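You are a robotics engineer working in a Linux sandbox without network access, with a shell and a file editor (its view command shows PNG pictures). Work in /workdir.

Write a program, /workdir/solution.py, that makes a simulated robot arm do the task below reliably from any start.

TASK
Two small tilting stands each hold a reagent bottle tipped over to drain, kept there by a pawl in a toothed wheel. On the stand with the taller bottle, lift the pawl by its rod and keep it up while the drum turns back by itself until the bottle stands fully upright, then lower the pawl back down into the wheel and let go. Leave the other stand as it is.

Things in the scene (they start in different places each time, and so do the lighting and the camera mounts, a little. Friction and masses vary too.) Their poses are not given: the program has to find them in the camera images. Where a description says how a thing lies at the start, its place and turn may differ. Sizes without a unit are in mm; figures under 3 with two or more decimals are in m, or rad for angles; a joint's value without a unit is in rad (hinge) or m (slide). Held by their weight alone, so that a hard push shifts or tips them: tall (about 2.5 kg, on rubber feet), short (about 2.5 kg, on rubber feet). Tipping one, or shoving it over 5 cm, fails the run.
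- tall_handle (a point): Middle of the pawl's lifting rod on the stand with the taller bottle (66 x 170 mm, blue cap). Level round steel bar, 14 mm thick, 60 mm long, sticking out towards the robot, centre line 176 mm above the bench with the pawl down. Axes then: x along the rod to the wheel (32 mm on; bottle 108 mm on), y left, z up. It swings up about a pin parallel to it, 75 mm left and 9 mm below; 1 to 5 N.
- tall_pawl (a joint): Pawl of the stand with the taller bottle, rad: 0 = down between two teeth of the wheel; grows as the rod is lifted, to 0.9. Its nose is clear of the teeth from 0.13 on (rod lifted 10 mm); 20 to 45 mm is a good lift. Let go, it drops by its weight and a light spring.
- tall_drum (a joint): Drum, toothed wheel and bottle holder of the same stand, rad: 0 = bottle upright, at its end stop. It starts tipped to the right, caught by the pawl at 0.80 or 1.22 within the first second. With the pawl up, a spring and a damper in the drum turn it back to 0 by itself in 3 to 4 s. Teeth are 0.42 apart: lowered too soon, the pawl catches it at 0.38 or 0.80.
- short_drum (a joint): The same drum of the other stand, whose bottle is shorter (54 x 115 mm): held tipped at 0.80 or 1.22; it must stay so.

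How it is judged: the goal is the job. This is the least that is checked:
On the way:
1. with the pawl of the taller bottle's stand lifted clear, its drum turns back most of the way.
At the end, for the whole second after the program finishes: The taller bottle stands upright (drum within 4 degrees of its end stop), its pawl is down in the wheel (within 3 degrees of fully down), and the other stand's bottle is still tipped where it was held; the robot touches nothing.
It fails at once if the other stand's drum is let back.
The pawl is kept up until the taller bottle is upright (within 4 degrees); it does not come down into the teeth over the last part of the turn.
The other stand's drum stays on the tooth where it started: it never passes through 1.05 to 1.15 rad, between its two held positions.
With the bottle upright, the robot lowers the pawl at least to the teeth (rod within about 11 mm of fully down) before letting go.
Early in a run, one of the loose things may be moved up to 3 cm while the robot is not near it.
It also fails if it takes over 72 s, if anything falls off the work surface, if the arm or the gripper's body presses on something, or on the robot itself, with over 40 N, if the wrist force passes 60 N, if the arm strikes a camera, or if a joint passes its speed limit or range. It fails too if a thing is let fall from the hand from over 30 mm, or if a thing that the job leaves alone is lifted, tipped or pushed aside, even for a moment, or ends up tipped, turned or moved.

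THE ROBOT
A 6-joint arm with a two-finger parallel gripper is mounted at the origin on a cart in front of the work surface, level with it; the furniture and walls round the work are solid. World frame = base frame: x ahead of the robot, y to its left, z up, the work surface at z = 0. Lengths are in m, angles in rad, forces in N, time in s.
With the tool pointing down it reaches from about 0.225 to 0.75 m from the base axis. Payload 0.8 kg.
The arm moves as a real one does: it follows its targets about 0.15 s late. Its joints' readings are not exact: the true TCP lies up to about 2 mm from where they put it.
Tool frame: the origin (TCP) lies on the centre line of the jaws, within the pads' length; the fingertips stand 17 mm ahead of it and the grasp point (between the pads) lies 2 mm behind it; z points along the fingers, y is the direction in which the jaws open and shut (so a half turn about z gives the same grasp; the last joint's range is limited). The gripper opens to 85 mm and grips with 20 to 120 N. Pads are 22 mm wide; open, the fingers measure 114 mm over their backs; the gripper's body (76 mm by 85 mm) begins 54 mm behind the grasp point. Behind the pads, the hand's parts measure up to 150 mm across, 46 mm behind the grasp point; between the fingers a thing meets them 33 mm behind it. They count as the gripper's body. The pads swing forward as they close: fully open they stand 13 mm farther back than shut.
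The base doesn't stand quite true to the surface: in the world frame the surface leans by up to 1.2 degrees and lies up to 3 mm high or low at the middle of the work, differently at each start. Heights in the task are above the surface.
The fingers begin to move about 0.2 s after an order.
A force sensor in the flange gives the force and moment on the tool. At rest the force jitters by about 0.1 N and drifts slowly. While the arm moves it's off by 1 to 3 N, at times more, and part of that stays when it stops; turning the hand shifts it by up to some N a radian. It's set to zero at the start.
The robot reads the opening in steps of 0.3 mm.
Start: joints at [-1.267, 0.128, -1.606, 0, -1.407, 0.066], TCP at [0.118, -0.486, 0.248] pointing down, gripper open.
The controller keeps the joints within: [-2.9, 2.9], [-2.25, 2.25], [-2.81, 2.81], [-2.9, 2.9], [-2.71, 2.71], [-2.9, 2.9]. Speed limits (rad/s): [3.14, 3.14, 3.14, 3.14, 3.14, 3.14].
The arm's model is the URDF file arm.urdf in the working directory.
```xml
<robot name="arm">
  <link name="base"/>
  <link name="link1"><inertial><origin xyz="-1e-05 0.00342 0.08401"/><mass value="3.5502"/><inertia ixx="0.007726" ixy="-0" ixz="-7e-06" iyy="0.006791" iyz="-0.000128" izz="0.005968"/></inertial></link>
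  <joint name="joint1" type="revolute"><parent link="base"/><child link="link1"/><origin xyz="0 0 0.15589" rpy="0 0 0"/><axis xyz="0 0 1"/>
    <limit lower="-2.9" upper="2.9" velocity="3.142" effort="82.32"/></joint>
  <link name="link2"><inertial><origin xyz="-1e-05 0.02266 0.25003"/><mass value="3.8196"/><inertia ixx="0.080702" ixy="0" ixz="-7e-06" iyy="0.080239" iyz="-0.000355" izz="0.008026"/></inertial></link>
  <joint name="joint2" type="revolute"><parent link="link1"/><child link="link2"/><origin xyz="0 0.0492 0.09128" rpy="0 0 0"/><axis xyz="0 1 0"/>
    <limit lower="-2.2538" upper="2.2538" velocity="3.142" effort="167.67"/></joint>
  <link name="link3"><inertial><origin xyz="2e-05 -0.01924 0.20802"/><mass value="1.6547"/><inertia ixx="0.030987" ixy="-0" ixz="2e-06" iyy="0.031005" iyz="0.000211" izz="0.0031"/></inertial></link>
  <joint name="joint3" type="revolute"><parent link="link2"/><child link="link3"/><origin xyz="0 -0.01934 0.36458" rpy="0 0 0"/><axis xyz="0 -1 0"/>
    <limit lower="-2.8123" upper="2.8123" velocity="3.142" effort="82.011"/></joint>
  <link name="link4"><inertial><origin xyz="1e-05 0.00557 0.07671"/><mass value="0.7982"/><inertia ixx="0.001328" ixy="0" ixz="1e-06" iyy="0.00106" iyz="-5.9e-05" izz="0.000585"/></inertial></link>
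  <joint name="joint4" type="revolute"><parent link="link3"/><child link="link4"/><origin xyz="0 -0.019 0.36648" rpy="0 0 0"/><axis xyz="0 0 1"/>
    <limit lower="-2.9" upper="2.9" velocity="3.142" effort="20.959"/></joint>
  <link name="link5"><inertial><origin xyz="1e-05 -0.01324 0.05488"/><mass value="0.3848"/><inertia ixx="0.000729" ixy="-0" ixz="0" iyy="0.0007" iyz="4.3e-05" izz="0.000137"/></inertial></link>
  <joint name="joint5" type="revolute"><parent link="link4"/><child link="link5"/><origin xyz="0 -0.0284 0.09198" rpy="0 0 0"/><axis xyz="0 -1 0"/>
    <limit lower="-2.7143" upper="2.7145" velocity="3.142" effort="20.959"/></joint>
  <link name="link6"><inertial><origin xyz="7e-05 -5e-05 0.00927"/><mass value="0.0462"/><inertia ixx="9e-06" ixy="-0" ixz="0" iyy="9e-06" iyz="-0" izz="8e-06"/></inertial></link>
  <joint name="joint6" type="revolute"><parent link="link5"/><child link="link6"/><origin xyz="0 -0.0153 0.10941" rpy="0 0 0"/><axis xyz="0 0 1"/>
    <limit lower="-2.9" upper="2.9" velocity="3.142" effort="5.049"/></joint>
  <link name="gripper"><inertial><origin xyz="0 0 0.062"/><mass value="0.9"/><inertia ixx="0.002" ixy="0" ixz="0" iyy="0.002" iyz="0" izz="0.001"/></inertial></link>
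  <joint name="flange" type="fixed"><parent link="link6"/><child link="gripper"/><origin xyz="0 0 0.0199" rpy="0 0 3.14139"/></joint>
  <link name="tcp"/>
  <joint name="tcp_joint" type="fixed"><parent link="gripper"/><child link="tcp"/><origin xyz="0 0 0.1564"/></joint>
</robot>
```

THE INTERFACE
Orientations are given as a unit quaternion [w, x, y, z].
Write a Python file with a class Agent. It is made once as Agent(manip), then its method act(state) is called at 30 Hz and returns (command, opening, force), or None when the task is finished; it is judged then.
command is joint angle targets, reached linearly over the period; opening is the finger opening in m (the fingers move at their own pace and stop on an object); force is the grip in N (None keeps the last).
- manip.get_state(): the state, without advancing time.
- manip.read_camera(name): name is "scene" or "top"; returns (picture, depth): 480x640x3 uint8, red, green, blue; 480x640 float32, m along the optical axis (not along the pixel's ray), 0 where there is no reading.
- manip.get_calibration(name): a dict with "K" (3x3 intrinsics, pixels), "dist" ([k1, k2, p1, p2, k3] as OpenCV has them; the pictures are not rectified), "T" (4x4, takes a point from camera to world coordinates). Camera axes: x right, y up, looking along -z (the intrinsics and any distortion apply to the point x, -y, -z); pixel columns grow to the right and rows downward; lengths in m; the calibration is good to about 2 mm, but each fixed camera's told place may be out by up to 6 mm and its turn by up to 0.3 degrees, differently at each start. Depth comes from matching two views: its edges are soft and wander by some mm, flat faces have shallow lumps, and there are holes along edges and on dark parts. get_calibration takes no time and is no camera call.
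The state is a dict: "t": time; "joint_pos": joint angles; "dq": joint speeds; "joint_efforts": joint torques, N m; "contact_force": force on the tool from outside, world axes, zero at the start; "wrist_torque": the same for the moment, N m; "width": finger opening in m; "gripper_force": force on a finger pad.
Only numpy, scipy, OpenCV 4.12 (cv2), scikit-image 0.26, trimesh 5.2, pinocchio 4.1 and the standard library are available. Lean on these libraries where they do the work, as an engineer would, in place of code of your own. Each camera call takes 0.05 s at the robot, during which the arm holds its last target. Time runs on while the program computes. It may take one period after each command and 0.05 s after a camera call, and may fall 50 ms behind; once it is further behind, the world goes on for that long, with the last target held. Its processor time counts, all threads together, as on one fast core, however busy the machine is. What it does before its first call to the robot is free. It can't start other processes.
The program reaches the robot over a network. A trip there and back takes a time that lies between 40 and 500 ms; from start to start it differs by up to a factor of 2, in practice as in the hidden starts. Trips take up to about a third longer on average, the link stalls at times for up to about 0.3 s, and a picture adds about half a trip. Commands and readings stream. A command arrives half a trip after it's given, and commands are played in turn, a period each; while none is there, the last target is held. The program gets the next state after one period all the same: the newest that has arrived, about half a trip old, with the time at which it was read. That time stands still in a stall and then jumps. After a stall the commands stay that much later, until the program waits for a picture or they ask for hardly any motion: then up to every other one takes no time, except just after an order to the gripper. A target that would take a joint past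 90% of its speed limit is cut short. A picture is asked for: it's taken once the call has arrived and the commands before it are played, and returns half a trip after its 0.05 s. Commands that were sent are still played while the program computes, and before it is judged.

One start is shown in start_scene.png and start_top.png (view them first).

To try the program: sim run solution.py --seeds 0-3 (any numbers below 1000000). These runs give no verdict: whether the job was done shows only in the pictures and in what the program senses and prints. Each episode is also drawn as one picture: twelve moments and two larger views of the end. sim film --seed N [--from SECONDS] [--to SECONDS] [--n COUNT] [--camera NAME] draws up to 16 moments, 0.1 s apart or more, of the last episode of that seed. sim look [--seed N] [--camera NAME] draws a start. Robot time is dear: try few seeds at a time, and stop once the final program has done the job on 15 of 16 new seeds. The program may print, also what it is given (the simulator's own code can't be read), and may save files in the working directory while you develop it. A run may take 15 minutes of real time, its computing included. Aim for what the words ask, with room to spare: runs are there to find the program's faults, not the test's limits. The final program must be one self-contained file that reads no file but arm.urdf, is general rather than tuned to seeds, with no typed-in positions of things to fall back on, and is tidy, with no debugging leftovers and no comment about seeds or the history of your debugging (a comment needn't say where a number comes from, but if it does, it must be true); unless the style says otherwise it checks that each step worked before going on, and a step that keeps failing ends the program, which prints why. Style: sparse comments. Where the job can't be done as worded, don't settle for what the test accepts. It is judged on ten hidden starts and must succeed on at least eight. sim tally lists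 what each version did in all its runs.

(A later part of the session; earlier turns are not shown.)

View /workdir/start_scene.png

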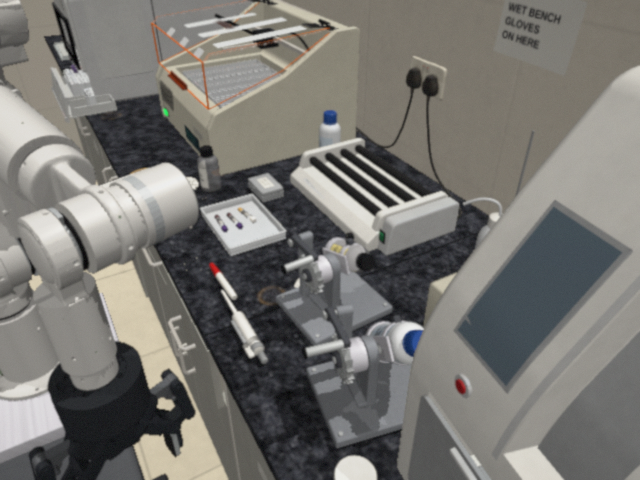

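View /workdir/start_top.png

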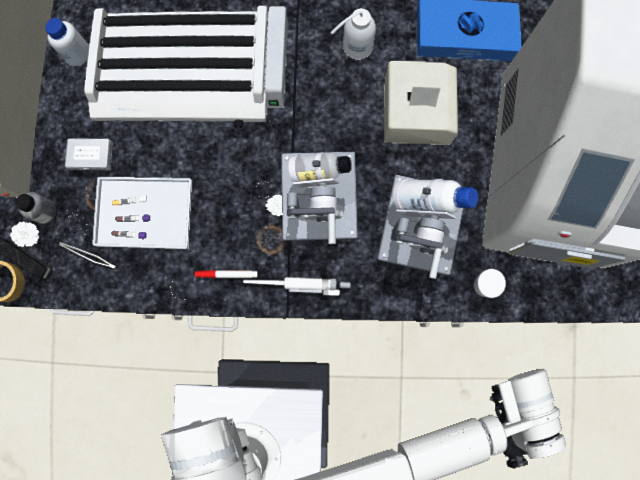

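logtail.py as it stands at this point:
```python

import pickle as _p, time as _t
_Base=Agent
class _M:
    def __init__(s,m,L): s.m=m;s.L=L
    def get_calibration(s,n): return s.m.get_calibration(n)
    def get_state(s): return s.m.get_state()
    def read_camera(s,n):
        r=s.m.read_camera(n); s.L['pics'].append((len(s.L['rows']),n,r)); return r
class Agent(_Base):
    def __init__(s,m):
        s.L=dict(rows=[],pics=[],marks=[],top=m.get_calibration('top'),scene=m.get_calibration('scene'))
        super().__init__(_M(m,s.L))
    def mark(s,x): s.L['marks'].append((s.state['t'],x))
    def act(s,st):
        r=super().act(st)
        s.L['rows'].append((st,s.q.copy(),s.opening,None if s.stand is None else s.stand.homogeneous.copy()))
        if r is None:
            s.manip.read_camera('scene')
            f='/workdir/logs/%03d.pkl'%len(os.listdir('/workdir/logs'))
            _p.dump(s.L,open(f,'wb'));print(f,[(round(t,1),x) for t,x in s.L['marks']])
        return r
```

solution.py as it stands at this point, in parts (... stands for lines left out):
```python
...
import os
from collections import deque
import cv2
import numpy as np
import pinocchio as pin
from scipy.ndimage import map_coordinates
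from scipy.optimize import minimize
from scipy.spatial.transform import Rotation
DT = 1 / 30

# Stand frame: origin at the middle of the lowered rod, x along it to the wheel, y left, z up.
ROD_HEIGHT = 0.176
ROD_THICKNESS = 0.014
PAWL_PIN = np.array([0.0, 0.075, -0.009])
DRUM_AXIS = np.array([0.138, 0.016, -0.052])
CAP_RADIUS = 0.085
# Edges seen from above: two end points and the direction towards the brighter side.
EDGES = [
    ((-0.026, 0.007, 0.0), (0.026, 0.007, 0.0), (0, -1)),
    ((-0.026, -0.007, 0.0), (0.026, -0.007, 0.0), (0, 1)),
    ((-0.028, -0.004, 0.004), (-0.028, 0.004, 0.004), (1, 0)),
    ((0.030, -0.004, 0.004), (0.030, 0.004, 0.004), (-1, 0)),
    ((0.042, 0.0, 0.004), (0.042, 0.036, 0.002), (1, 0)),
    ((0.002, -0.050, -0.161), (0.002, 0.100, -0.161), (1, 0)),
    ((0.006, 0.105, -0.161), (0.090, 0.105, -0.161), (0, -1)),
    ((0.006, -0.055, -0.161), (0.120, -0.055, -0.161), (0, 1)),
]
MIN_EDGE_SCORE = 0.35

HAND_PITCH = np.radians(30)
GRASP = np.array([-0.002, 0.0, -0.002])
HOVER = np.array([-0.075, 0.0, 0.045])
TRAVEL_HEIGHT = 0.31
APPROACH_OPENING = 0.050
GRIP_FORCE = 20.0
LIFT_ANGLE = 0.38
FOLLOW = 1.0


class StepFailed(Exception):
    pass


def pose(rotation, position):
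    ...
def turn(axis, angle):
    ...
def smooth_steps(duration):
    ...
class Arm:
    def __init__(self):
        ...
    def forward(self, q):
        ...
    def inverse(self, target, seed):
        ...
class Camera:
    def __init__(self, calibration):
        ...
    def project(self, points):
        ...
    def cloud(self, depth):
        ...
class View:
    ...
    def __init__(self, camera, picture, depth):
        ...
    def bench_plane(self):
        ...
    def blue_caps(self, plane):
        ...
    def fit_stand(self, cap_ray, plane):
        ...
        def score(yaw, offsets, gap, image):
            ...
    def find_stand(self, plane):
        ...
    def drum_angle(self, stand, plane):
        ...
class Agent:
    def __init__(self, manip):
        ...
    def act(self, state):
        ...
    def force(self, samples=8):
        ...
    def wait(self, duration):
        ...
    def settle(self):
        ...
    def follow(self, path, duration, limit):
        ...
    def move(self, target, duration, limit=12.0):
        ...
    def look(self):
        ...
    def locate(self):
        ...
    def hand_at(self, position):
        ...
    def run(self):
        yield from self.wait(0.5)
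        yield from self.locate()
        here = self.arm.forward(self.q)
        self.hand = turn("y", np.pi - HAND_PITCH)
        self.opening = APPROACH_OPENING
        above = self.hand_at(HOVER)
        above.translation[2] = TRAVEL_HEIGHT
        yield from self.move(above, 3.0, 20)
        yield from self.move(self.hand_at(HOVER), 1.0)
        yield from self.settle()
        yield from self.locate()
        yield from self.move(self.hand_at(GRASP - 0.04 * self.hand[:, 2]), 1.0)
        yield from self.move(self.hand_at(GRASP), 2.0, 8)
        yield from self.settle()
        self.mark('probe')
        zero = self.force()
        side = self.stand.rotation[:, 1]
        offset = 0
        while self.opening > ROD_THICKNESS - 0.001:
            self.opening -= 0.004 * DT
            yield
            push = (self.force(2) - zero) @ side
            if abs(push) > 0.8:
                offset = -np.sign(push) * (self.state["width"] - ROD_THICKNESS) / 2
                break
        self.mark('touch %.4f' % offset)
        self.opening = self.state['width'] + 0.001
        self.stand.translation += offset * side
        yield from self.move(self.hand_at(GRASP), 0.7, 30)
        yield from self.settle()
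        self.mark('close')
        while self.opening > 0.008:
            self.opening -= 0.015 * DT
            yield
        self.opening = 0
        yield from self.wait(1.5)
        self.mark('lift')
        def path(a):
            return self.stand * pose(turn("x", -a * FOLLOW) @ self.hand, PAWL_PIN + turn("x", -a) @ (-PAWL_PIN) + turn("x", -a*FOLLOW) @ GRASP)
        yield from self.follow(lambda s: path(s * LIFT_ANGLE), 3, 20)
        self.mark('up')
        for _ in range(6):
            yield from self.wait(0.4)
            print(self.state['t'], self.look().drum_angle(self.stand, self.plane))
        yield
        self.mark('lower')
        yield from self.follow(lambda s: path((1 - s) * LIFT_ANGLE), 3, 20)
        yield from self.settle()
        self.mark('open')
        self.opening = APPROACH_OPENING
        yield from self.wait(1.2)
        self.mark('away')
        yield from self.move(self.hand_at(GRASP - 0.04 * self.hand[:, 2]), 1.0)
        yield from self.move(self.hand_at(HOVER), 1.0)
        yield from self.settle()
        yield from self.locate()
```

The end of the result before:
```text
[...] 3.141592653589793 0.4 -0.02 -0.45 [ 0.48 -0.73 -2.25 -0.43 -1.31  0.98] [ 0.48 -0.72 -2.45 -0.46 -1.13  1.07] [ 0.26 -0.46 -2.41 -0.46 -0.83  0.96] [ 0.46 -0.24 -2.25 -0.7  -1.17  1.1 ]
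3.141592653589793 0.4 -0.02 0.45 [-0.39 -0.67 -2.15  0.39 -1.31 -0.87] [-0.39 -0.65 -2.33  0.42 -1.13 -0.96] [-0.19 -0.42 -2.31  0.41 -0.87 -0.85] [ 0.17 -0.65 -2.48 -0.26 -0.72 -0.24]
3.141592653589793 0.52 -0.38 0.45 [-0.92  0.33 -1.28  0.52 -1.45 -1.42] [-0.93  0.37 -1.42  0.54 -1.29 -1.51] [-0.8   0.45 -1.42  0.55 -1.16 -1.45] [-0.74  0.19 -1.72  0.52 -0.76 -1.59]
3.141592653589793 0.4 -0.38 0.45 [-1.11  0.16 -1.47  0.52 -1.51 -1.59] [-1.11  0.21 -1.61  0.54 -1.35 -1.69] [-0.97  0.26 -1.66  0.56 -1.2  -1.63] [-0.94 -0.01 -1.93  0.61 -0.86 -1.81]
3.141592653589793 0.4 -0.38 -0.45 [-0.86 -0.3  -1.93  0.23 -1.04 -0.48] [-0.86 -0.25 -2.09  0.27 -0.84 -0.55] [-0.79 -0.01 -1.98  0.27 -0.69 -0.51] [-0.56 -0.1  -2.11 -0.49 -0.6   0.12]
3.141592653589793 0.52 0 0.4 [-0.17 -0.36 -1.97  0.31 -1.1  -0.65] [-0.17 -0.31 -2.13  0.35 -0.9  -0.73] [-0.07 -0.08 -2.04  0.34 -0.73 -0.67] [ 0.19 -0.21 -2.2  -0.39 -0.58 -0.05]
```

```bash
cd /workdir; sed -i 's/self.hand = turn("y", np.pi - HAND_PITCH)/self.hand = turn("y", np.pi - HAND_PITCH) @ turn("z", np.pi)/; s/CAP_RADIUS = 0.085/CAP_RADIUS = 0.067/; s/MIN_EDGE_SCORE = 0.35/MIN_EDGE_SCORE = 0.45/' solution.py
cat > plot.py <<'E'
import pickle,sys,numpy as np
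from solution import Arm
a=Arm()
L=pickle.load(open('logs/%03d.pkl'%int(sys.argv[1]),'rb'));t0,t1,step=float(sys.argv[2]),float(sys.argv[3]),int(sys.argv[4])
print(L['marks'])
np.set_printoptions(suppress=True,precision=1,floatmode='fixed',linewidth=200)
for st,q,o,S in L['rows'][::step]:
    if S is None or not t0<=st['t']<=t1: continue
    S=L['rows'][-1][3] if 0 else S
    R=S[:3,:3];f=lambda q:(a.forward(q).translation-S[:3,3])@R*1e3
    print('%.2f cmd %s act %s o %.1f w %.1f gf %.1f F %s M %s'%(st['t'],f(q),f(st['joint_pos']),o*1e3,st['width']*1e3,st['gripper_force'],st['contact_force']@R,st['wrist_torque']@R*10))
E
cat solution.py logtail.py > dev.py; sim run dev.py --seeds 0; python3 plot.py 0 9 70 7
```

```text
seed 0: ran (44.58 s, 0.35 s of it while the program computed)
  peaks (forces smoothed over 0.04 s; joint_speed as a share of its limit): {'wrist_N': 7.74, 'joint_speed': 0.17}
  printed:
    score 0.6969109379850955
    1.1083 [ 0.45660922 -0.14788213  0.176     ] [ 0.01289273 -0.0013849   0.34160984] 1.165
    score 0.6956074803573036
    7.0833 [ 0.45658896 -0.14786698  0.176     ] [ 0.01289188 -0.00139277  0.34222015] 1.165
    26.9083 0.0675
    28.0583 -0.010000000000000009
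    29.25 -0.007500000000000007
    30.4167 -0.007500000000000007
    31.5667 -0.007500000000000007
    32.6583 -0.007500000000000007
    score 0.7076627778482663
    42.4 [ 0.45675562 -0.14836977  0.176     ] [ 0.01289703 -0.00134422  0.33845522] -0.024999999999999967
    /workdir/logs/000.pkl [(11.1, 'probe'), (20.4, 'touch 0.0000'), (21.4, 'close'), (23.5, 'lift'), (26.5, 'up'), (33.3, 'lower'), (37.3, 'open'), (38.5, 'away')]
seed 0 drawn, picture: /workdir/pics/film_7_0.png
1 run
[(11.0833, 'probe'), (20.375, 'touch 0.0000'), (21.35, 'close'), (23.525, 'lift'), (26.5167, 'up'), (33.3167, 'lower'), (37.3167, 'open'), (38.5417, 'away')]
9.07 cmd [-11.0   0.0  13.6] act [-20.3  -0.6  30.4] o 50.0 w 50.1 gf 0.0 F [-12.2  -4.2  -3.7] M [-1.5  7.4  0.2]
9.38 cmd [-7.6  0.0  7.8] act [-16.8  -0.2  23.9] o 50.0 w 50.1 gf 0.0 F [-10.6  -3.6  -3.8] M [-1.4  7.1  0.3]
9.57 cmd [-4.8  0.0  2.8] act [-14.0  -0.0  18.9] o 50.0 w 50.1 gf 0.0 F [-11.2  -3.6  -3.7] M [-1.3  7.2  0.5]
9.84 cmd [-2.8  0.0 -0.7] act [-10.1  -0.0  12.0] o 50.0 w 50.1 gf 0.0 F [-10.6  -3.6  -2.9] M [-1.4  7.0  0.3]
10.06 cmd [-2.0  0.0 -2.0] act [-7.0 -0.0  6.7] o 50.0 w 50.1 gf 0.0 F [-10.4  -2.7  -3.5] M [-1.3  7.0  0.4]
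10.29 cmd [-2.0  0.0 -2.0] act [-4.3 -0.0  2.0] o 50.0 w 50.1 gf 0.0 F [-10.9  -4.2  -3.7] M [-1.5  7.1  0.2]
10.53 cmd [-2.0  0.0 -2.0] act [-2.6  0.0 -0.9] o 50.0 w 50.1 gf 0.0 F [-11.1  -3.3  -3.8] M [-1.3  7.1  0.4]
10.70 cmd [-2.0  0.0 -2.0] act [-2.1 -0.0 -1.8] o 50.0 w 50.1 gf 0.0 F [-10.4  -3.7  -3.4] M [-1.4  7.0  0.3]
11.00 cmd [-2.0  0.0 -2.0] act [-2.0 -0.0 -1.9] o 50.0 w 50.1 gf 0.0 F [-10.7  -3.5  -3.5] M [-1.4  7.0  0.4]
11.22 cmd [-2.0  0.0 -2.0] act [-2.0 -0.0 -1.9] o 49.3 w 50.1 gf 0.0 F [-10.8  -3.5  -3.3] M [-1.4  7.1  0.3]
11.47 cmd [-2.0  0.0 -2.0] act [-2.0  0.0 -2.0] o 48.4 w 50.1 gf 0.0 F [-11.0  -3.4  -3.7] M [-1.3  7.0  0.4]
11.70 cmd [-2.0  0.0 -2.0] act [-2.0  0.0 -2.0] o 47.5 w 49.9 gf 0.0 F [-11.0  -3.4  -3.6] M [-1.3  7.1  0.3]
11.84 cmd [-2.0  0.0 -2.0] act [-2.0 -0.0 -2.0] o 46.5 w 49.3 gf 0.0 F [-11.1  -3.4  -3.5] M [-1.3  7.1  0.3]
12.18 cmd [-2.0  0.0 -2.0] act [-2.0 -0.0 -2.0] o 45.6 w 48.1 gf 0.0 F [-11.0  -3.5  -3.6] M [-1.4  7.1  0.4]
12.38 cmd [-2.0  0.0 -2.0] act [-2.0  0.0 -2.0] o 44.7 w 47.3 gf 0.0 F [-10.9  -3.1  -3.4] M [-1.3  7.1  0.4]
12.59 cmd [-2.0  0.0 -2.0] act [-2.0 -0.0 -2.0] o 43.7 w 46.5 gf 0.0 F [-11.0  -3.2  -3.6] M [-1.4  7.1  0.4]
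12.82 cmd [-2.0  0.0 -2.0] act [-2.0  0.0 -2.0] o 42.8 w 45.5 gf 0.0 F [-10.8  -3.2  -3.5] M [-1.3  7.1  0.4]
13.02 cmd [-2.0  0.0 -2.0] act [-2.0  0.0 -2.0] o 41.9 w 45.0 gf 0.0 F [-10.6  -3.3  -3.5] M [-1.3  7.0  0.4]
13.34 cmd [-2.0  0.0 -2.0] act [-2.0 -0.0 -2.0] o 40.9 w 43.7 gf 0.0 F [-10.9  -3.2  -3.5] M [-1.3  7.1  0.4]
13.57 cmd [-2.0  0.0 -2.0] act [-2.0  0.0 -2.0] o 40.0 w 42.9 gf 0.0 F [-11.1  -3.2  -3.5] M [-1.3  7.0  0.3]
13.80 cmd [-2.0  0.0 -2.0] act [-2.0 -0.0 -2.0] o 39.1 w 41.9 gf 0.0 F [-11.1  -3.3  -3.5] M [-1.3  7.1  0.4]
14.03 cmd [-2.0  0.0 -2.0] act [-2.0 -0.0 -2.0] o 38.1 w 40.9 gf 0.0 F [-11.0  -3.1  -3.4] M [-1.3  7.1  0.4]
14.27 cmd [-2.0  0.0 -2.0] act [-2.0  0.0 -2.0] o 37.2 w 40.1 gf 0.0 F [-11.3  -3.3  -3.3] M [-1.3  7.0  0.4]
14.50 cmd [-2.0  0.0 -2.0] act [-2.0 -0.0 -2.0] o 36.3 w 39.1 gf 0.0 F [-11.0  -3.2  -3.4] M [-1.3  7.1  0.5]
14.70 cmd [-2.0  0.0 -2.0] act [-2.0  0.0 -2.0] o 35.3 w 38.3 gf 0.0 F [-11.0  -3.4  -3.3] M [-1.3  7.1  0.4]
14.96 cmd [-2.0  0.0 -2.0] act [-2.0 -0.0 -2.0] o 34.4 w 37.3 gf 0.0 F [-11.0  -3.2  -3.5] M [-1.4  7.1  0.4]
15.18 cmd [-2.0  0.0 -2.0] act [-2.0 -0.0 -2.0] o 33.5 w 36.5 gf 0.0 F [-11.0  -3.3  -3.3] M [-1.3  7.1  0.4]
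15.37 cmd [-2.0  0.0 -2.0] act [-2.0 -0.0 -2.0] o 32.5 w 35.7 gf 0.0 F [-11.1  -3.2  -3.6] M [-1.3  7.1  0.4]
15.66 cmd [-2.0  0.0 -2.0] act [-2.0  0.0 -2.0] o 31.6 w 34.7 gf 0.0 F [-11.0  -3.4  -3.7] M [-1.3  7.1  0.3]
15.88 cmd [-2.0  0.0 -2.0] act [-2.0 -0.0 -2.0] o 30.7 w 33.7 gf 0.0 F [-11.1  -3.4  -3.3] M [-1.3  7.1  0.3]
16.12 cmd [-2.0  0.0 -2.0] act [-2.0 -0.0 -2.0] o 29.7 w 32.6 gf 0.0 F [-10.9  -3.4  -3.7] M [-1.3  7.1  0.3]
16.38 cmd [-2.0  0.0 -2.0] act [-2.0 -0.0 -2.0] o 28.8 w 31.9 gf 0.0 F [-11.2  -3.4  -3.6] M [-1.3  7.2  0.4]
16.61 cmd [-2.0  0.0 -2.0] act [-2.0  0.0 -2.0] o 27.9 w 30.8 gf 0.0 F [-10.9  -3.3  -3.7] M [-1.4  7.1  0.4]
16.79 cmd [-2.0  0.0 -2.0] act [-2.0  0.0 -2.0] o 26.9 w 30.1 gf 0.0 F [-11.2  -3.4  -3.8] M [-1.3  7.1  0.4]
17.05 cmd [-2.0  0.0 -2.0] act [-2.0  0.0 -2.1] o 26.0 w 29.0 gf 0.0 F [-11.0  -3.4  -3.5] M [-1.3  7.1  0.4]
17.30 cmd [-2.0  0.0 -2.0] act [-2.0 -0.0 -2.0] o 25.1 w 28.0 gf 0.0 F [-11.2  -3.4  -3.5] M [-1.3  7.1  0.3]
17.54 cmd [-2.0  0.0 -2.0] act [-2.0 -0.0 -2.0] o 24.1 w 27.0 gf 0.0 F [-11.1  -3.4  -3.3] M [-1.4  7.1  0.3]
17.75 cmd [-2.0  0.0 -2.0] act [-2.0  0.0 -2.0] o 23.2 w 26.2 gf 0.0 F [-11.1  -3.3  -3.7] M [-1.4  7.2  0.4]
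18.00 cmd [-2.0  0.0 -2.0] act [-2.0 -0.0 -2.0] o 22.3 w 25.2 gf 0.0 F [-11.0  -3.2  -3.4] M [-1.4  7.1  0.4]
18.23 cmd [-2.0  0.0 -2.0] act [-2.0  0.0 -2.0] o 21.3 w 24.4 gf 0.0 F [-11.2  -3.5  -3.5] M [-1.3  7.2  0.4]
18.38 cmd [-2.0  0.0 -2.0] act [-2.0  0.0 -2.0] o 20.4 w 23.6 gf 0.0 F [-11.2  -3.2  -3.5] M [-1.4  7.2  0.4]
18.57 cmd [-2.0  0.0 -2.0] act [-2.0  0.0 -2.0] o 19.5 w 22.9 gf 0.0 F [-11.1  -3.4  -3.4] M [-1.4  7.1  0.4]
18.93 cmd [-2.0  0.0 -2.0] act [-2.0  0.0 -2.1] o 18.5 w 21.6 gf 0.0 F [-11.1  -3.4  -3.7] M [-1.3  7.1  0.4]
19.14 cmd [-2.0  0.0 -2.0] act [-2.0  0.0 -2.0] o 17.6 w 20.6 gf 0.0 F [-11.3  -3.4  -3.7] M [-1.4  7.1  0.3]
19.38 cmd [-2.0  0.0 -2.0] act [-2.0 -0.0 -2.0] o 16.7 w 19.8 gf 0.0 F [-11.2  -3.3  -3.7] M [-1.4  7.1  0.4]
19.61 cmd [-2.0  0.0 -2.0] act [-2.0 -0.0 -2.0] o 15.7 w 18.8 gf 0.0 F [-11.0  -3.3  -3.7] M [-1.3  7.2  0.4]
19.88 cmd [-2.0  0.0 -2.0] act [-2.0 -0.0 -2.0] o 14.8 w 17.7 gf 0.0 F [-11.2  -3.3  -3.5] M [-1.3  7.2  0.4]
20.11 cmd [-2.0  0.0 -2.0] act [-2.0  0.0 -2.0] o 13.9 w 16.7 gf 0.0 F [-10.9  -3.5  -3.5] M [-1.3  7.1  0.4]
20.34 cmd [-2.0  0.0 -2.0] act [-2.0 -0.0 -2.0] o 12.9 w 15.9 gf 0.0 F [-11.0  -3.5  -3.5] M [-1.3  7.1  0.4]
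20.57 cmd [-2.0  0.0 -2.0] act [-2.0 -0.0 -2.0] o 16.7 w 14.9 gf 0.0 F [-11.0  -3.3  -3.6] M [-1.4  7.2  0.4]
20.77 cmd [-2.0  0.0 -2.0] act [-2.0  0.0 -2.0] o 16.7 w 14.1 gf 1.3 F [-11.2  -3.3  -3.5] M [-1.3  7.1  0.7]
21.03 cmd [-2.0  0.0 -2.0] act [-2.0  0.0 -2.0] o 16.7 w 13.4 gf 16.7 F [-12.3  -3.1  -2.3] M [-1.0  7.9  2.4]
21.27 cmd [-2.0  0.0 -2.0] act [-2.0  0.0 -2.1] o 16.7 w 16.7 gf 0.0 F [-11.0  -3.2  -3.4] M [-1.3  7.1  0.3]
21.42 cmd [-2.0  0.0 -2.0] act [-2.0  0.0 -2.1] o 15.2 w 16.7 gf 0.0 F [-11.1  -3.2  -3.4] M [-1.3  7.1  0.3]
21.73 cmd [-2.0  0.0 -2.0] act [-2.0  0.0 -2.1] o 11.7 w 16.7 gf 0.0 F [-10.9  -3.3  -3.4] M [-1.3  7.2  0.5]
21.89 cmd [-2.0  0.0 -2.0] act [-2.0  0.0 -2.1] o 8.2 w 16.7 gf 0.0 F [-11.1  -3.1  -3.7] M [-1.3  7.1  0.3]
22.15 cmd [-2.0  0.0 -2.0] act [-2.0  0.0 -2.1] o 0.0 w 15.9 gf 0.0 F [-11.1  -3.0  -3.5] M [-1.3  7.1  0.4]
22.43 cmd [-2.0  0.0 -2.0] act [-2.1  0.0 -2.1] o 0.0 w 13.4 gf 19.7 F [-12.2  -3.2  -1.9] M [-1.2  8.1  2.4]
22.60 cmd [-2.0  0.0 -2.0] act [-2.0 -0.0 -2.1] o 0.0 w 13.4 gf 19.7 F [-12.4  -3.0  -2.1] M [-1.2  8.2  2.4]
22.90 cmd [-2.0  0.0 -2.0] act [-2.0  0.0 -2.1] o 0.0 w 13.4 gf 19.7 F [-12.4  -3.2  -2.1] M [-1.3  8.1  2.3]
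23.14 cmd [-2.0  0.0 -2.0] act [-2.0  0.0 -2.1] o 0.0 w 13.4 gf 19.7 F [-12.3  -3.0  -2.2] M [-1.3  8.2  2.3]
23.30 cmd [-2.0  0.0 -2.0] act [-2.1  0.0 -2.1] o 0.0 w 13.4 gf 19.7 F [-12.4  -3.1  -2.1] M [-1.2  8.2  2.3]
23.58 cmd [-2.0  0.0 -1.9] act [-2.0  0.0 -2.1] o 0.0 w 13.4 gf 19.7 F [-12.3  -3.1  -2.2] M [-1.2  8.2  2.3]
23.81 cmd [-2.0  0.1 -1.0] act [-2.1  0.0 -2.1] o 0.0 w 13.4 gf 19.7 F [-12.5  -3.1  -2.0] M [-1.3  8.1  2.4]
24.02 cmd [-2.0  0.3  0.7] act [-2.0  0.0 -2.1] o 0.0 w 13.4 gf 19.7 F [-12.4  -3.1  -2.1] M [-1.3  8.1  2.3]
24.27 cmd [-2.0  0.6  3.0] act [-2.0 -0.0 -2.2] o 0.0 w 13.4 gf 19.9 F [-12.8  -3.6  -1.3] M [-1.0  8.3  2.4]
24.50 cmd [-2.0  1.1  5.8] act [-2.1  0.1 -1.5] o 0.0 w 13.4 gf 19.5 F [-11.8  -5.2  -5.2] M [-3.3  8.6  1.0]
24.73 cmd [-2.0  1.8  8.8] act [-2.1  0.2 -0.5] o 0.0 w 13.4 gf 19.5 F [-12.4  -4.7  -5.4] M [-3.0  9.0  1.2]
24.93 cmd [-2.0  2.7 12.0] act [-2.1  0.4  1.5] o 0.0 w 13.4 gf 19.5 F [-11.3  -5.1  -6.2] M [-3.6  9.5  0.6]
25.23 cmd [-2.0  3.7 15.2] act [-2.1  0.8  4.9] o 0.0 w 13.4 gf 19.5 F [-12.3  -7.0  -5.8] M [-4.3 10.6 -0.2]
25.43 cmd [-2.0  4.7 18.2] act [-2.1  1.2  7.7] o 0.0 w 13.4 gf 19.7 F [-12.7  -7.0  -5.3] M [-4.9 10.8 -0.9]
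25.70 cmd [-2.0  5.8 20.8] act [-2.1  2.0 11.4] o 0.0 w 13.4 gf 19.7 F [-14.4  -8.8  -3.7] M [-6.5 11.5 -2.6]
25.78 cmd [-2.0  6.8 22.9] act [-2.2  2.3 12.5] o 0.0 w 13.4 gf 19.7 F [-13.8  -8.5  -3.9] M [-7.0 11.8 -3.1]
26.18 cmd [-2.0  7.5 24.4] act [-2.2  3.9 17.8] o 0.0 w 13.4 gf 19.7 F [-14.4 -10.0  -4.6] M [-7.6 12.3 -4.5]
26.37 cmd [-2.0  7.9 25.2] act [-2.2  4.8 20.1] o 0.0 w 13.4 gf 19.7 F [-15.0 -11.3  -4.0] M [-8.1 12.5 -5.2]
26.63 cmd [-2.0  7.9 25.3] act [-2.3  5.9 22.9] o 0.0 w 13.4 gf 19.6 F [-15.2 -10.7  -4.3] M [-8.5 12.7 -6.1]
26.87 cmd [-2.0  7.9 25.3] act [-2.3  6.6 24.7] o 0.0 w 13.4 gf 19.6 F [-16.1 -11.4  -3.8] M [-8.9 12.9 -6.7]
27.79 cmd [-2.0  7.9 25.3] act [-2.4  7.2 25.9] o 0.0 w 13.4 gf 19.6 F [-14.5 -11.3  -3.9] M [-8.6 12.6 -6.8]
28.06 cmd [-2.0  7.9 25.3] act [-2.3  7.2 25.9] o 0.0 w 13.4 gf 19.6 F [-14.5 -11.4  -3.7] M [-8.6 12.6 -6.9]
29.03 cmd [-2.0  7.9 25.3] act [-2.3  7.2 26.0] o 0.0 w 13.4 gf 19.6 F [-14.7 -11.4  -3.7] M [-8.7 12.5 -6.9]
30.05 cmd [-2.0  7.9 25.3] act [-2.3  7.2 25.9] o 0.0 w 13.4 gf 19.6 F [-14.5 -11.1  -3.8] M [-8.6 12.6 -6.9]
30.15 cmd [-2.0  7.9 25.3] act [-2.3  7.2 25.9] o 0.0 w 13.4 gf 19.6 F [-14.7 -11.4  -3.7] M [-8.7 12.6 -6.8]
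31.32 cmd [-2.0  7.9 25.3] act [-2.3  7.2 25.9] o 0.0 w 13.4 gf 19.6 F [-14.6 -11.3  -3.8] M [-8.7 12.5 -6.8]
31.53 cmd [-2.0  7.9 25.3] act [-2.3  7.2 25.9] o 0.0 w 13.4 gf 19.6 F [-14.5 -11.4  -3.7] M [-8.6 12.5 -6.8]
32.46 cmd [-2.0  7.9 25.3] act [-2.3  7.2 25.9] o 0.0 w 13.4 gf 19.6 F [-14.5 -11.3  -3.6] M [-8.7 12.5 -6.9]
33.32 cmd [-2.0  7.9 25.3] act [-2.3  7.2 25.9] o 0.0 w 13.4 gf 19.6 F [-14.6 -11.5  -3.4] M [-8.7 12.4 -6.8]
33.59 cmd [-2.0  7.7 24.8] act [-2.3  7.2 25.9] o 0.0 w 13.4 gf 19.6 F [-14.4 -11.2  -3.5] M [-8.7 12.4 -6.9]
33.73 cmd [-2.0  7.0 23.4] act [-2.4  7.2 25.9] o 0.0 w 13.4 gf 19.6 F [-14.5 -11.2  -3.6] M [-8.7 12.5 -6.8]
34.05 cmd [-2.0  6.1 21.4] act [-2.2  7.8 25.5] o 0.0 w 13.4 gf 19.4 F [-14.7 -11.3  -3.4] M [-8.4 12.1 -7.4]
34.28 cmd [-2.0  5.1 18.9] act [-2.2  7.4 24.5] o 0.0 w 13.4 gf 19.4 F [-15.1 -11.0  -3.1] M [-8.3 12.3 -7.4]
34.39 cmd [-2.0  4.0 16.1] act [-2.2  7.1 23.8] o 0.0 w 13.4 gf 19.4 F [-15.1 -11.4  -3.7] M [-8.2 12.3 -7.1]
34.75 cmd [-2.0  2.9 13.0] act [-2.1  5.8 20.7] o 0.0 w 13.4 gf 19.5 F [-14.3  -9.9  -3.1] M [-6.9 12.1 -5.5]
34.96 cmd [-2.0  2.0  9.7] act [-2.1  5.4 19.6] o 0.0 w 13.4 gf 19.4 F [-14.4 -10.3  -4.0] M [-7.7 12.0 -5.9]
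35.20 cmd [-2.0  1.3  6.6] act [-2.1  4.3 16.6] o 0.0 w 13.4 gf 19.5 F [-14.5  -8.7  -3.6] M [-6.7 11.7 -4.5]
35.45 cmd [-2.0  0.8  3.7] act [-2.1  3.3 13.2] o 0.0 w 13.4 gf 19.5 F [-14.3  -8.5  -3.9] M [-6.1 11.3 -3.6]
35.62 cmd [-2.0  0.4  1.3] act [-2.0  2.7 10.6] o 0.0 w 13.4 gf 19.5 F [-13.3  -8.2  -3.4] M [-5.9 11.3 -3.1]
35.87 cmd [-2.0  0.1 -0.6] act [-2.0  1.9  7.1] o 0.0 w 13.4 gf 19.6 F [-13.3  -6.0  -3.9] M [-4.0 10.8 -1.3]
36.13 cmd [-2.0  0.0 -1.7] act [-1.9  1.3  3.7] o 0.0 w 13.4 gf 19.6 F [-13.0  -4.7  -3.9] M [-2.0 10.0  0.5]
36.35 cmd [-2.0 -0.0 -2.0] act [-2.0  1.0  1.3] o 0.0 w 13.4 gf 19.6 F [-13.4  -3.8  -4.6] M [-0.5  9.8  1.8]
36.61 cmd [-2.0 -0.0 -2.0] act [-1.9  0.8 -0.8] o 0.0 w 13.4 gf 19.6 F [-11.8  -1.6  -4.7] M [1.5 9.1 3.3]
36.83 cmd [-2.0 -0.0 -2.0] act [-1.9  0.6 -1.7] o 0.0 w 13.4 gf 19.8 F [-12.0  -0.2  -2.5] M [3.7 8.4 4.7]
37.07 cmd [-2.0 -0.0 -2.0] act [-1.8  0.5 -1.9] o 0.0 w 13.4 gf 20.0 F [-12.3   1.3  -1.5] M [5.7 8.1 6.0]
37.28 cmd [-2.0 -0.0 -2.0] act [-1.9  0.5 -1.9] o 0.0 w 13.4 gf 20.0 F [-12.4   1.3  -1.6] M [5.5 8.2 6.0]
37.49 cmd [-2.0 -0.0 -2.0] act [-1.8  0.5 -1.8] o 50.0 w 13.4 gf 20.0 F [-12.5   1.0  -1.6] M [5.4 8.2 5.9]
37.72 cmd [-2.0 -0.0 -2.0] act [-1.8  0.5 -1.8] o 50.0 w 13.4 gf 20.0 F [-12.4   1.1  -1.6] M [5.5 8.2 5.9]
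38.02 cmd [-2.0 -0.0 -2.0] act [-1.7 -0.1 -1.6] o 50.0 w 20.6 gf 0.0 F [-11.2  -3.3  -3.2] M [-1.4  7.1  0.3]
38.24 cmd [-2.0 -0.0 -2.0] act [-1.7 -0.9 -1.4] o 50.0 w 49.9 gf 0.0 F [-10.8  -4.2  -3.6] M [-1.6  7.1  0.3]
38.48 cmd [-2.0 -0.0 -2.0] act [-1.7 -0.9 -1.4] o 50.0 w 50.1 gf 0.0 F [-10.5  -4.1  -3.8] M [-1.6  7.1  0.2]
38.68 cmd [-4.1 -0.0  1.6] act [-1.8 -1.0 -1.4] o 50.0 w 50.1 gf 0.0 F [-10.5  -3.9  -3.8] M [-1.5  7.0  0.3]
38.93 cmd [-10.0  -0.0  11.9] act [-1.8 -0.9 -1.4] o 50.0 w 50.1 gf 0.0 F [-10.6  -3.8  -4.1] M [-1.5  7.1  0.3]
39.17 cmd [-16.8   0.0  23.7] act [-2.1 -1.0 -1.4] o 50.0 w 50.1 gf 0.0 F [-10.6  -2.8  -4.0] M [-1.3  7.0  0.3]
39.42 cmd [-21.4   0.0  31.7] act [-5.4 -0.1  3.5] o 50.0 w 50.1 gf 0.0 F [-11.0  -4.2  -3.9] M [-1.6  7.1  0.2]
39.65 cmd [-24.6   0.0  33.2] act [-11.6  -0.1  14.8] o 50.0 w 50.1 gf 0.0 F [-10.5  -3.2  -3.9] M [-1.3  7.2  0.4]
39.88 cmd [-38.2   0.0  36.4] act [-17.8  -0.1  25.7] o 50.0 w 50.1 gf 0.0 F [-10.4  -3.6  -4.4] M [-1.4  7.1  0.4]
40.06 cmd [-56.3   0.0  40.6] act [-21.1  -0.1  31.4] o 50.0 w 50.1 gf 0.0 F [-11.1  -3.3  -4.7] M [-1.5  7.4  0.3]
40.35 cmd [-71.1   0.0  44.1] act [-27.1  -0.5  34.4] o 50.0 w 50.1 gf 0.0 F [-9.8 -3.6 -3.8] M [-1.3  6.8  0.3]
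40.56 cmd [-75.0   0.0  45.0] act [-40.6  -0.2  37.1] o 50.0 w 50.1 gf 0.0 F [-10.2  -3.4  -3.8] M [-1.3  7.0  0.3]
40.73 cmd [-75.0   0.0  45.0] act [-53.5  -0.2  40.1] o 50.0 w 50.1 gf 0.0 F [-11.1  -4.0  -3.9] M [-1.4  7.2  0.4]
41.00 cmd [-75.0   0.0  45.0] act [-70.9  -0.2  44.1] o 50.0 w 50.1 gf 0.0 F [-11.2  -3.8  -3.8] M [-1.5  7.1  0.2]
41.25 cmd [-75.0   0.0  45.0] act [-74.9  -0.1  45.0] o 50.0 w 50.1 gf 0.0 F [-10.1  -3.8  -4.4] M [-1.6  6.9  0.2]
41.49 cmd [-75.0   0.0  45.0] act [-74.9   0.1  44.9] o 50.0 w 50.1 gf 0.0 F [-10.0  -3.7  -4.4] M [-1.5  6.9  0.2]
```

View /workdir/pics/film_7_0.png

```bash
cd /workdir; cat > pv.py <<'E'
import pickle,sys,numpy as np,cv2
from solution import Camera
rows=[]
for n in sys.argv[1:]:
    L=pickle.load(open('logs/%03d.pkl'%int(n),'rb'));S=L['rows'][-1][3];r=[]
    P=L['pics']
    for k,c,(im,d) in [P[0],P[1],P[2],P[-3],P[-2],P[-1]]:
        u,v=Camera(L[c]).project(S[:3,:3]@[.04,0,0]+S[:3,3]).astype(int)
        r.append(cv2.resize(im[v-80:v+80,u-80:u+80,::-1],None,fx=2,fy=2,interpolation=cv2.INTER_CUBIC))
    rows.append(np.hstack(r))
cv2.imwrite('a.png',np.vstack(rows))
E
python3 pv.py 0; python3 plot.py 0 0 9 8
```

View /workdir/a.png

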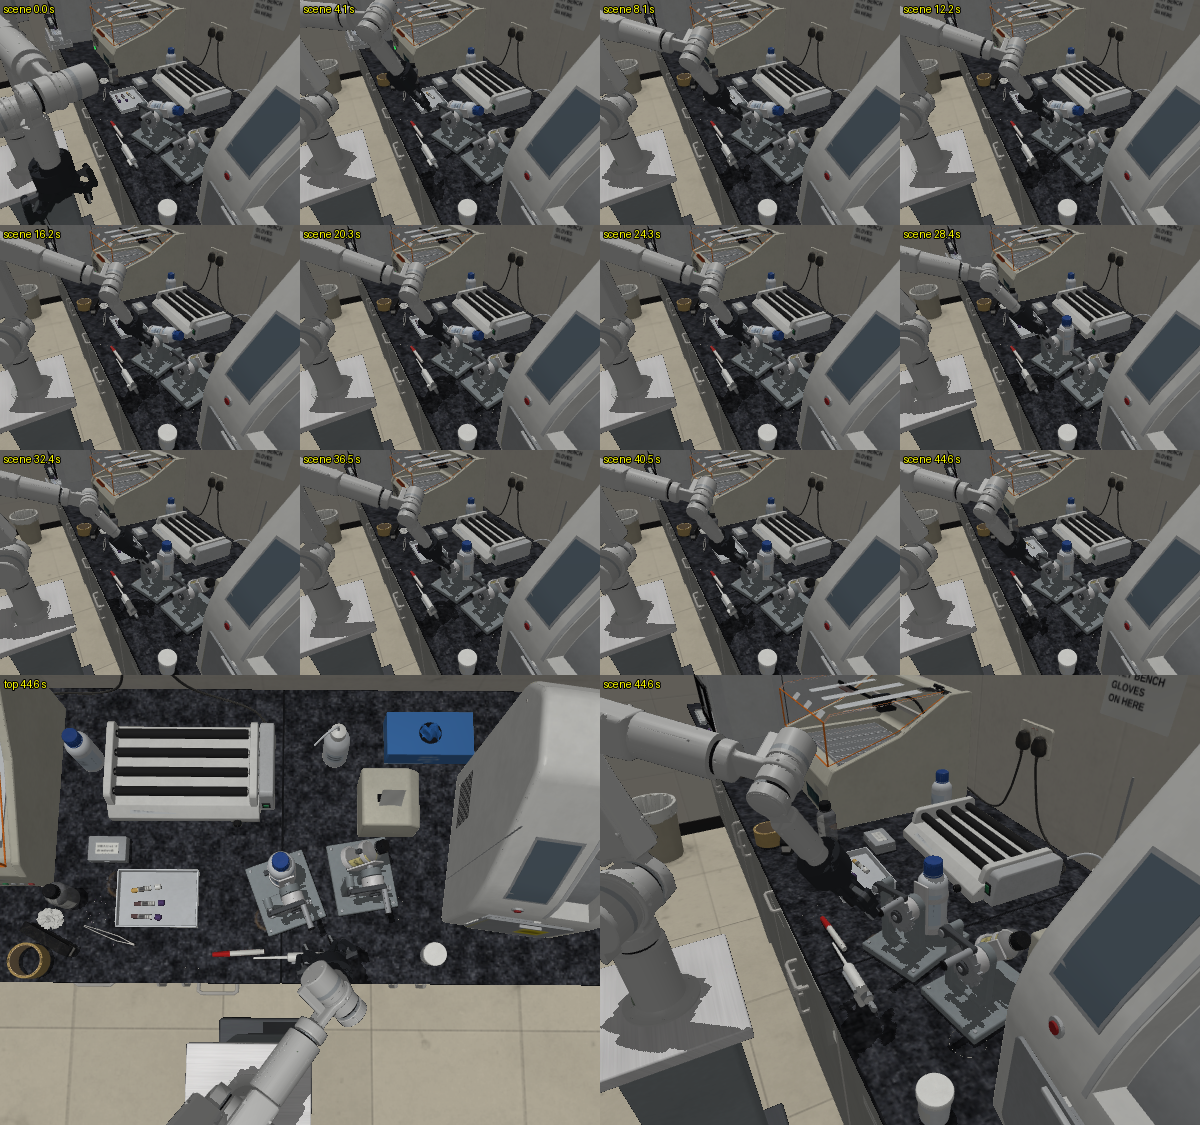

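```text
[(11.0833, 'probe'), (20.375, 'touch 0.0000'), (21.35, 'close'), (23.525, 'lift'), (26.5167, 'up'), (33.3167, 'lower'), (37.3167, 'open'), (38.5417, 'away')]
1.11 cmd [-432.2 -203.7   75.1] act [-432.4 -203.7   75.1] o 50.0 w 85.1 gf 0.0 F [ 0.1 -0.2 -0.1] M [ 0.0 -0.0 -0.0]
1.37 cmd [-422.4 -198.0   76.8] act [-432.4 -203.7   75.1] o 50.0 w 85.1 gf 0.0 F [-0.1  0.2  0.1] M [-0.1  0.0 -0.0]
1.68 cmd [-398.9 -184.6   80.6] act [-432.3 -203.7   75.1] o 50.0 w 85.1 gf 0.0 F [-0.0 -0.1 -0.1] M [-0.0 -0.0 -0.0]
1.88 cmd [-364.9 -165.1   86.2] act [-429.1 -201.6   75.8] o 50.0 w 71.7 gf 0.0 F [-0.3 -0.1 -0.9] M [ 0.1  0.4 -0.0]
2.12 cmd [-323.4 -141.3   93.1] act [-414.3 -193.3   78.2] o 50.0 w 50.1 gf 0.0 F [-2.0  0.4  0.2] M [ 0.3  0.8 -0.0]
2.47 cmd [-277.4 -114.9  100.7] act [-375.7 -171.3   84.6] o 50.0 w 50.1 gf 0.0 F [-2.2  1.3 -0.5] M [ 0.7  1.4 -0.0]
2.70 cmd [-229.9  -87.7  108.5] act [-341.5 -151.7   90.3] o 50.0 w 50.1 gf 0.0 F [-3.5  2.0 -2.3] M [1.0 2.3 0.1]
2.94 cmd [-183.8  -61.3  116.1] act [-301.5 -128.7   97.0] o 50.0 w 50.1 gf 0.0 F [-3.6  1.5 -1.1] M [1.0 2.9 0.1]
3.20 cmd [-142.3  -37.5  123.0] act [-256.0 -102.6  104.5] o 50.0 w 50.1 gf 0.0 F [-7.6  0.4 -2.1] M [1.0 4.2 0.1]
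3.48 cmd [-108.3  -18.0  128.6] act [-207.5  -74.8  112.5] o 50.0 w 50.1 gf 0.0 F [-8.1  0.2 -3.1] M [0.6 5.2 0.1]
3.73 cmd [-84.9  -4.6 132.4] act [-164.7  -50.1  119.5] o 50.0 w 50.1 gf 0.0 F [-9.3 -0.7 -3.0] M [0.3 5.8 0.3]
4.08 cmd [-75.0   1.1 134.1] act [-122.9  -25.8  126.1] o 50.0 w 50.1 gf 0.0 F [-10.4  -3.1  -2.8] M [-0.7  6.9  0.1]
4.28 cmd [-74.9   1.0 121.8] act [-101.9  -13.5  129.4] o 50.0 w 50.1 gf 0.0 F [-10.7  -2.7  -3.8] M [-0.9  6.9  0.4]
4.58 cmd [-74.9   0.6  89.6] act [-79.9  -1.5 133.2] o 50.0 w 50.1 gf 0.0 F [-10.7  -3.7  -4.0] M [-1.4  7.1  0.3]
4.84 cmd [-75.0   0.2  57.3] act [-74.8   0.5 133.3] o 50.0 w 50.1 gf 0.0 F [-11.0  -3.8  -3.3] M [-1.5  7.0  0.3]
5.11 cmd [-75.0   0.0  45.0] act [-74.8   0.7 111.2] o 50.0 w 50.1 gf 0.0 F [-12.1  -3.3  -4.5] M [-1.4  7.2  0.4]
5.40 cmd [-75.0   0.0  45.0] act [-74.7   0.7  73.7] o 50.0 w 50.1 gf 0.0 F [-11.3  -3.0  -5.4] M [-1.6  7.2  0.3]
5.64 cmd [-75.0   0.0  45.0] act [-74.9   0.4  50.1] o 50.0 w 50.1 gf 0.0 F [-11.5  -3.4  -4.3] M [-1.5  7.3  0.3]
5.92 cmd [-75.0   0.0  45.0] act [-74.9  -0.1  45.4] o 50.0 w 50.1 gf 0.0 F [-10.4  -3.6  -3.8] M [-1.5  7.1  0.3]
6.10 cmd [-75.0   0.0  45.0] act [-74.9  -0.1  45.3] o 50.0 w 50.1 gf 0.0 F [-10.5  -3.0  -3.9] M [-1.4  7.1  0.4]
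7.25 cmd [-67.7   0.0  43.3] act [-75.0   0.0  45.0] o 50.0 w 50.1 gf 0.0 F [-10.7  -3.2  -4.1] M [-1.4  7.1  0.4]
7.57 cmd [-48.5   0.0  38.8] act [-75.0   0.0  45.0] o 50.0 w 50.1 gf 0.0 F [-10.5  -3.3  -3.9] M [-1.3  7.1  0.3]
7.78 cmd [-29.3   0.0  34.3] act [-72.9   0.2  43.5] o 50.0 w 50.1 gf 0.0 F [-10.4  -2.7  -4.4] M [-1.2  7.2  0.4]
8.07 cmd [-22.0   0.0  32.6] act [-60.7   0.1  41.4] o 50.0 w 50.1 gf 0.0 F [-10.7  -2.7  -4.2] M [-1.4  7.2  0.4]
8.38 cmd [-20.8   0.0  30.5] act [-38.5   0.1  36.4] o 50.0 w 50.1 gf 0.0 F [-11.9  -4.2  -4.1] M [-1.5  7.3  0.4]
8.62 cmd [-18.1   0.0  25.9] act [-24.9   0.1  33.2] o 50.0 w 50.1 gf 0.0 F [-11.3  -4.8  -4.4] M [-1.6  7.1  0.2]
8.87 cmd [-14.5   0.0  19.6] act [-21.7  -0.1  32.1] o 50.0 w 50.1 gf 0.0 F [-11.1  -3.3  -4.1] M [-1.4  7.2  0.4]
```

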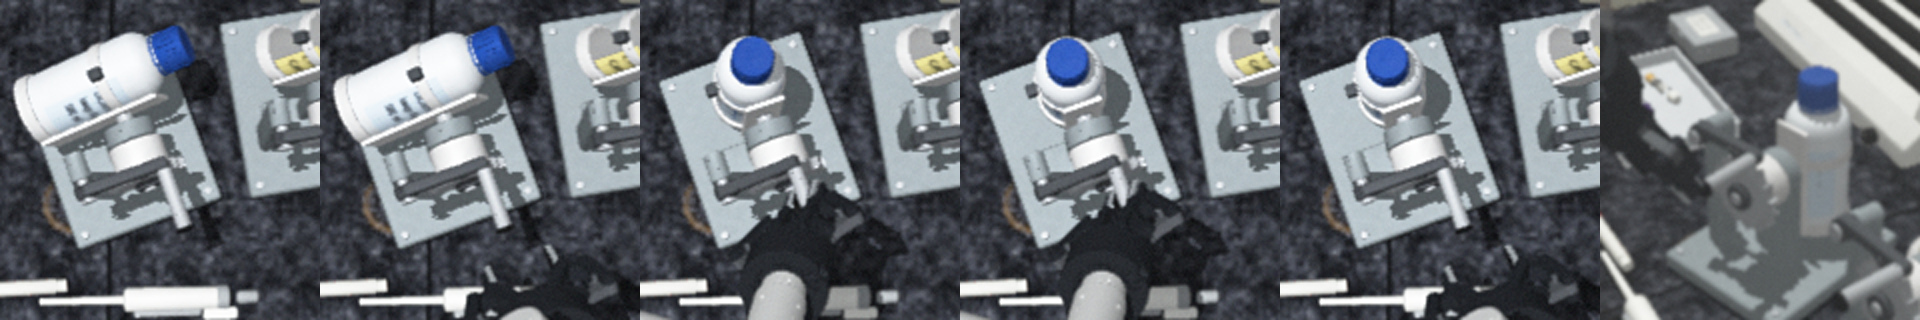

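```bash
cd /workdir; sed -i 's/^FOLLOW = 1.0/FOLLOW = 0.0/' solution.py; cat solution.py logtail.py > dev.py; sim run dev.py --seeds 0-1; cat >> plot.py <<'E'
E
python3 - <<'E'
import pickle,subprocess
for n in(1,2):
    m=dict((x.split()[0],t) for t,x in pickle.load(open('logs/%03d.pkl'%n,'rb'))['marks'])
    for a,b,s in((m['touch']-.5,m['touch']+1.5,3),(m['close'],m['away']+.3,9)):
        print(subprocess.run(['python3','plot.py',str(n),str(a),str(b),str(s)],capture_output=True,text=True).stdout)
E
```

```text
seed 0: ran (41.5 s, 0.26 s of it while the program computed)
  peaks (forces smoothed over 0.04 s; joint_speed as a share of its limit): {'wrist_N': 8.18, 'joint_speed': 0.17}
  printed:
    score 0.6930338832731617
    1.2417 [ 0.45661457 -0.14785678  0.176     ] [ 0.01295335 -0.00117454  0.34169159] 1.165
    score 0.6970986093901856
    7.25 [ 0.45662104 -0.14786644  0.176     ] [ 0.01295353 -0.00117258  0.34154045] 1.1625
    26.9167 0.09500000000000003
    28.1583 -0.010000000000000009
    29.3333 -0.010000000000000009
    30.4667 -0.010000000000000009
    31.575 -0.007500000000000007
    32.6667 -0.010000000000000009
    Stopped: the arm does not come to rest at its target.
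    /workdir/logs/002.pkl [(11.2, 'probe'), (20.5, 'touch 0.0000'), (21.5, 'close'), (23.6, 'lift'), (26.6, 'up'), (33.3, 'lower')]
seed 1: ran (37.6 s, 0.33 s of it while the program computed)
  peaks (forces smoothed over 0.04 s; joint_speed as a share of its limit): {'wrist_N': 15.71, 'joint_speed': 0.15}
  printed:
    score 0.6051785836291692
    1.1083 [ 0.48991894 -0.29854508  0.176     ] [0.00503482 0.01579055 0.04381146] 0.7974999999999999
    score 0.6028888027790036
    6.75 [ 0.49011278 -0.2984421   0.176     ] [0.00500033 0.01580151 0.04162797] 0.7949999999999999
    24.225 0.015000000000000013
    25.25 0.015000000000000013
    26.1333 0.015000000000000013
    27.0833 0.015000000000000013
    28.0583 0.015000000000000013
    28.9667 0.015000000000000013
    Stopped: the arm does not come to rest at its target.
    /workdir/logs/001.pkl [(10.6, 'probe'), (16.2, 'touch 0.0080'), (17.8, 'close'), (20.8, 'lift'), (23.8, 'up'), (29.5, 'lower')]
seed 0 drawn, picture: /workdir/pics/film_9_0.png
seed 1 drawn, picture: /workdir/pics/film_9_1.png
2 run
Traceback (most recent call last):
  File "<stdin>", line 4, in <module>
KeyError: 'away'
```

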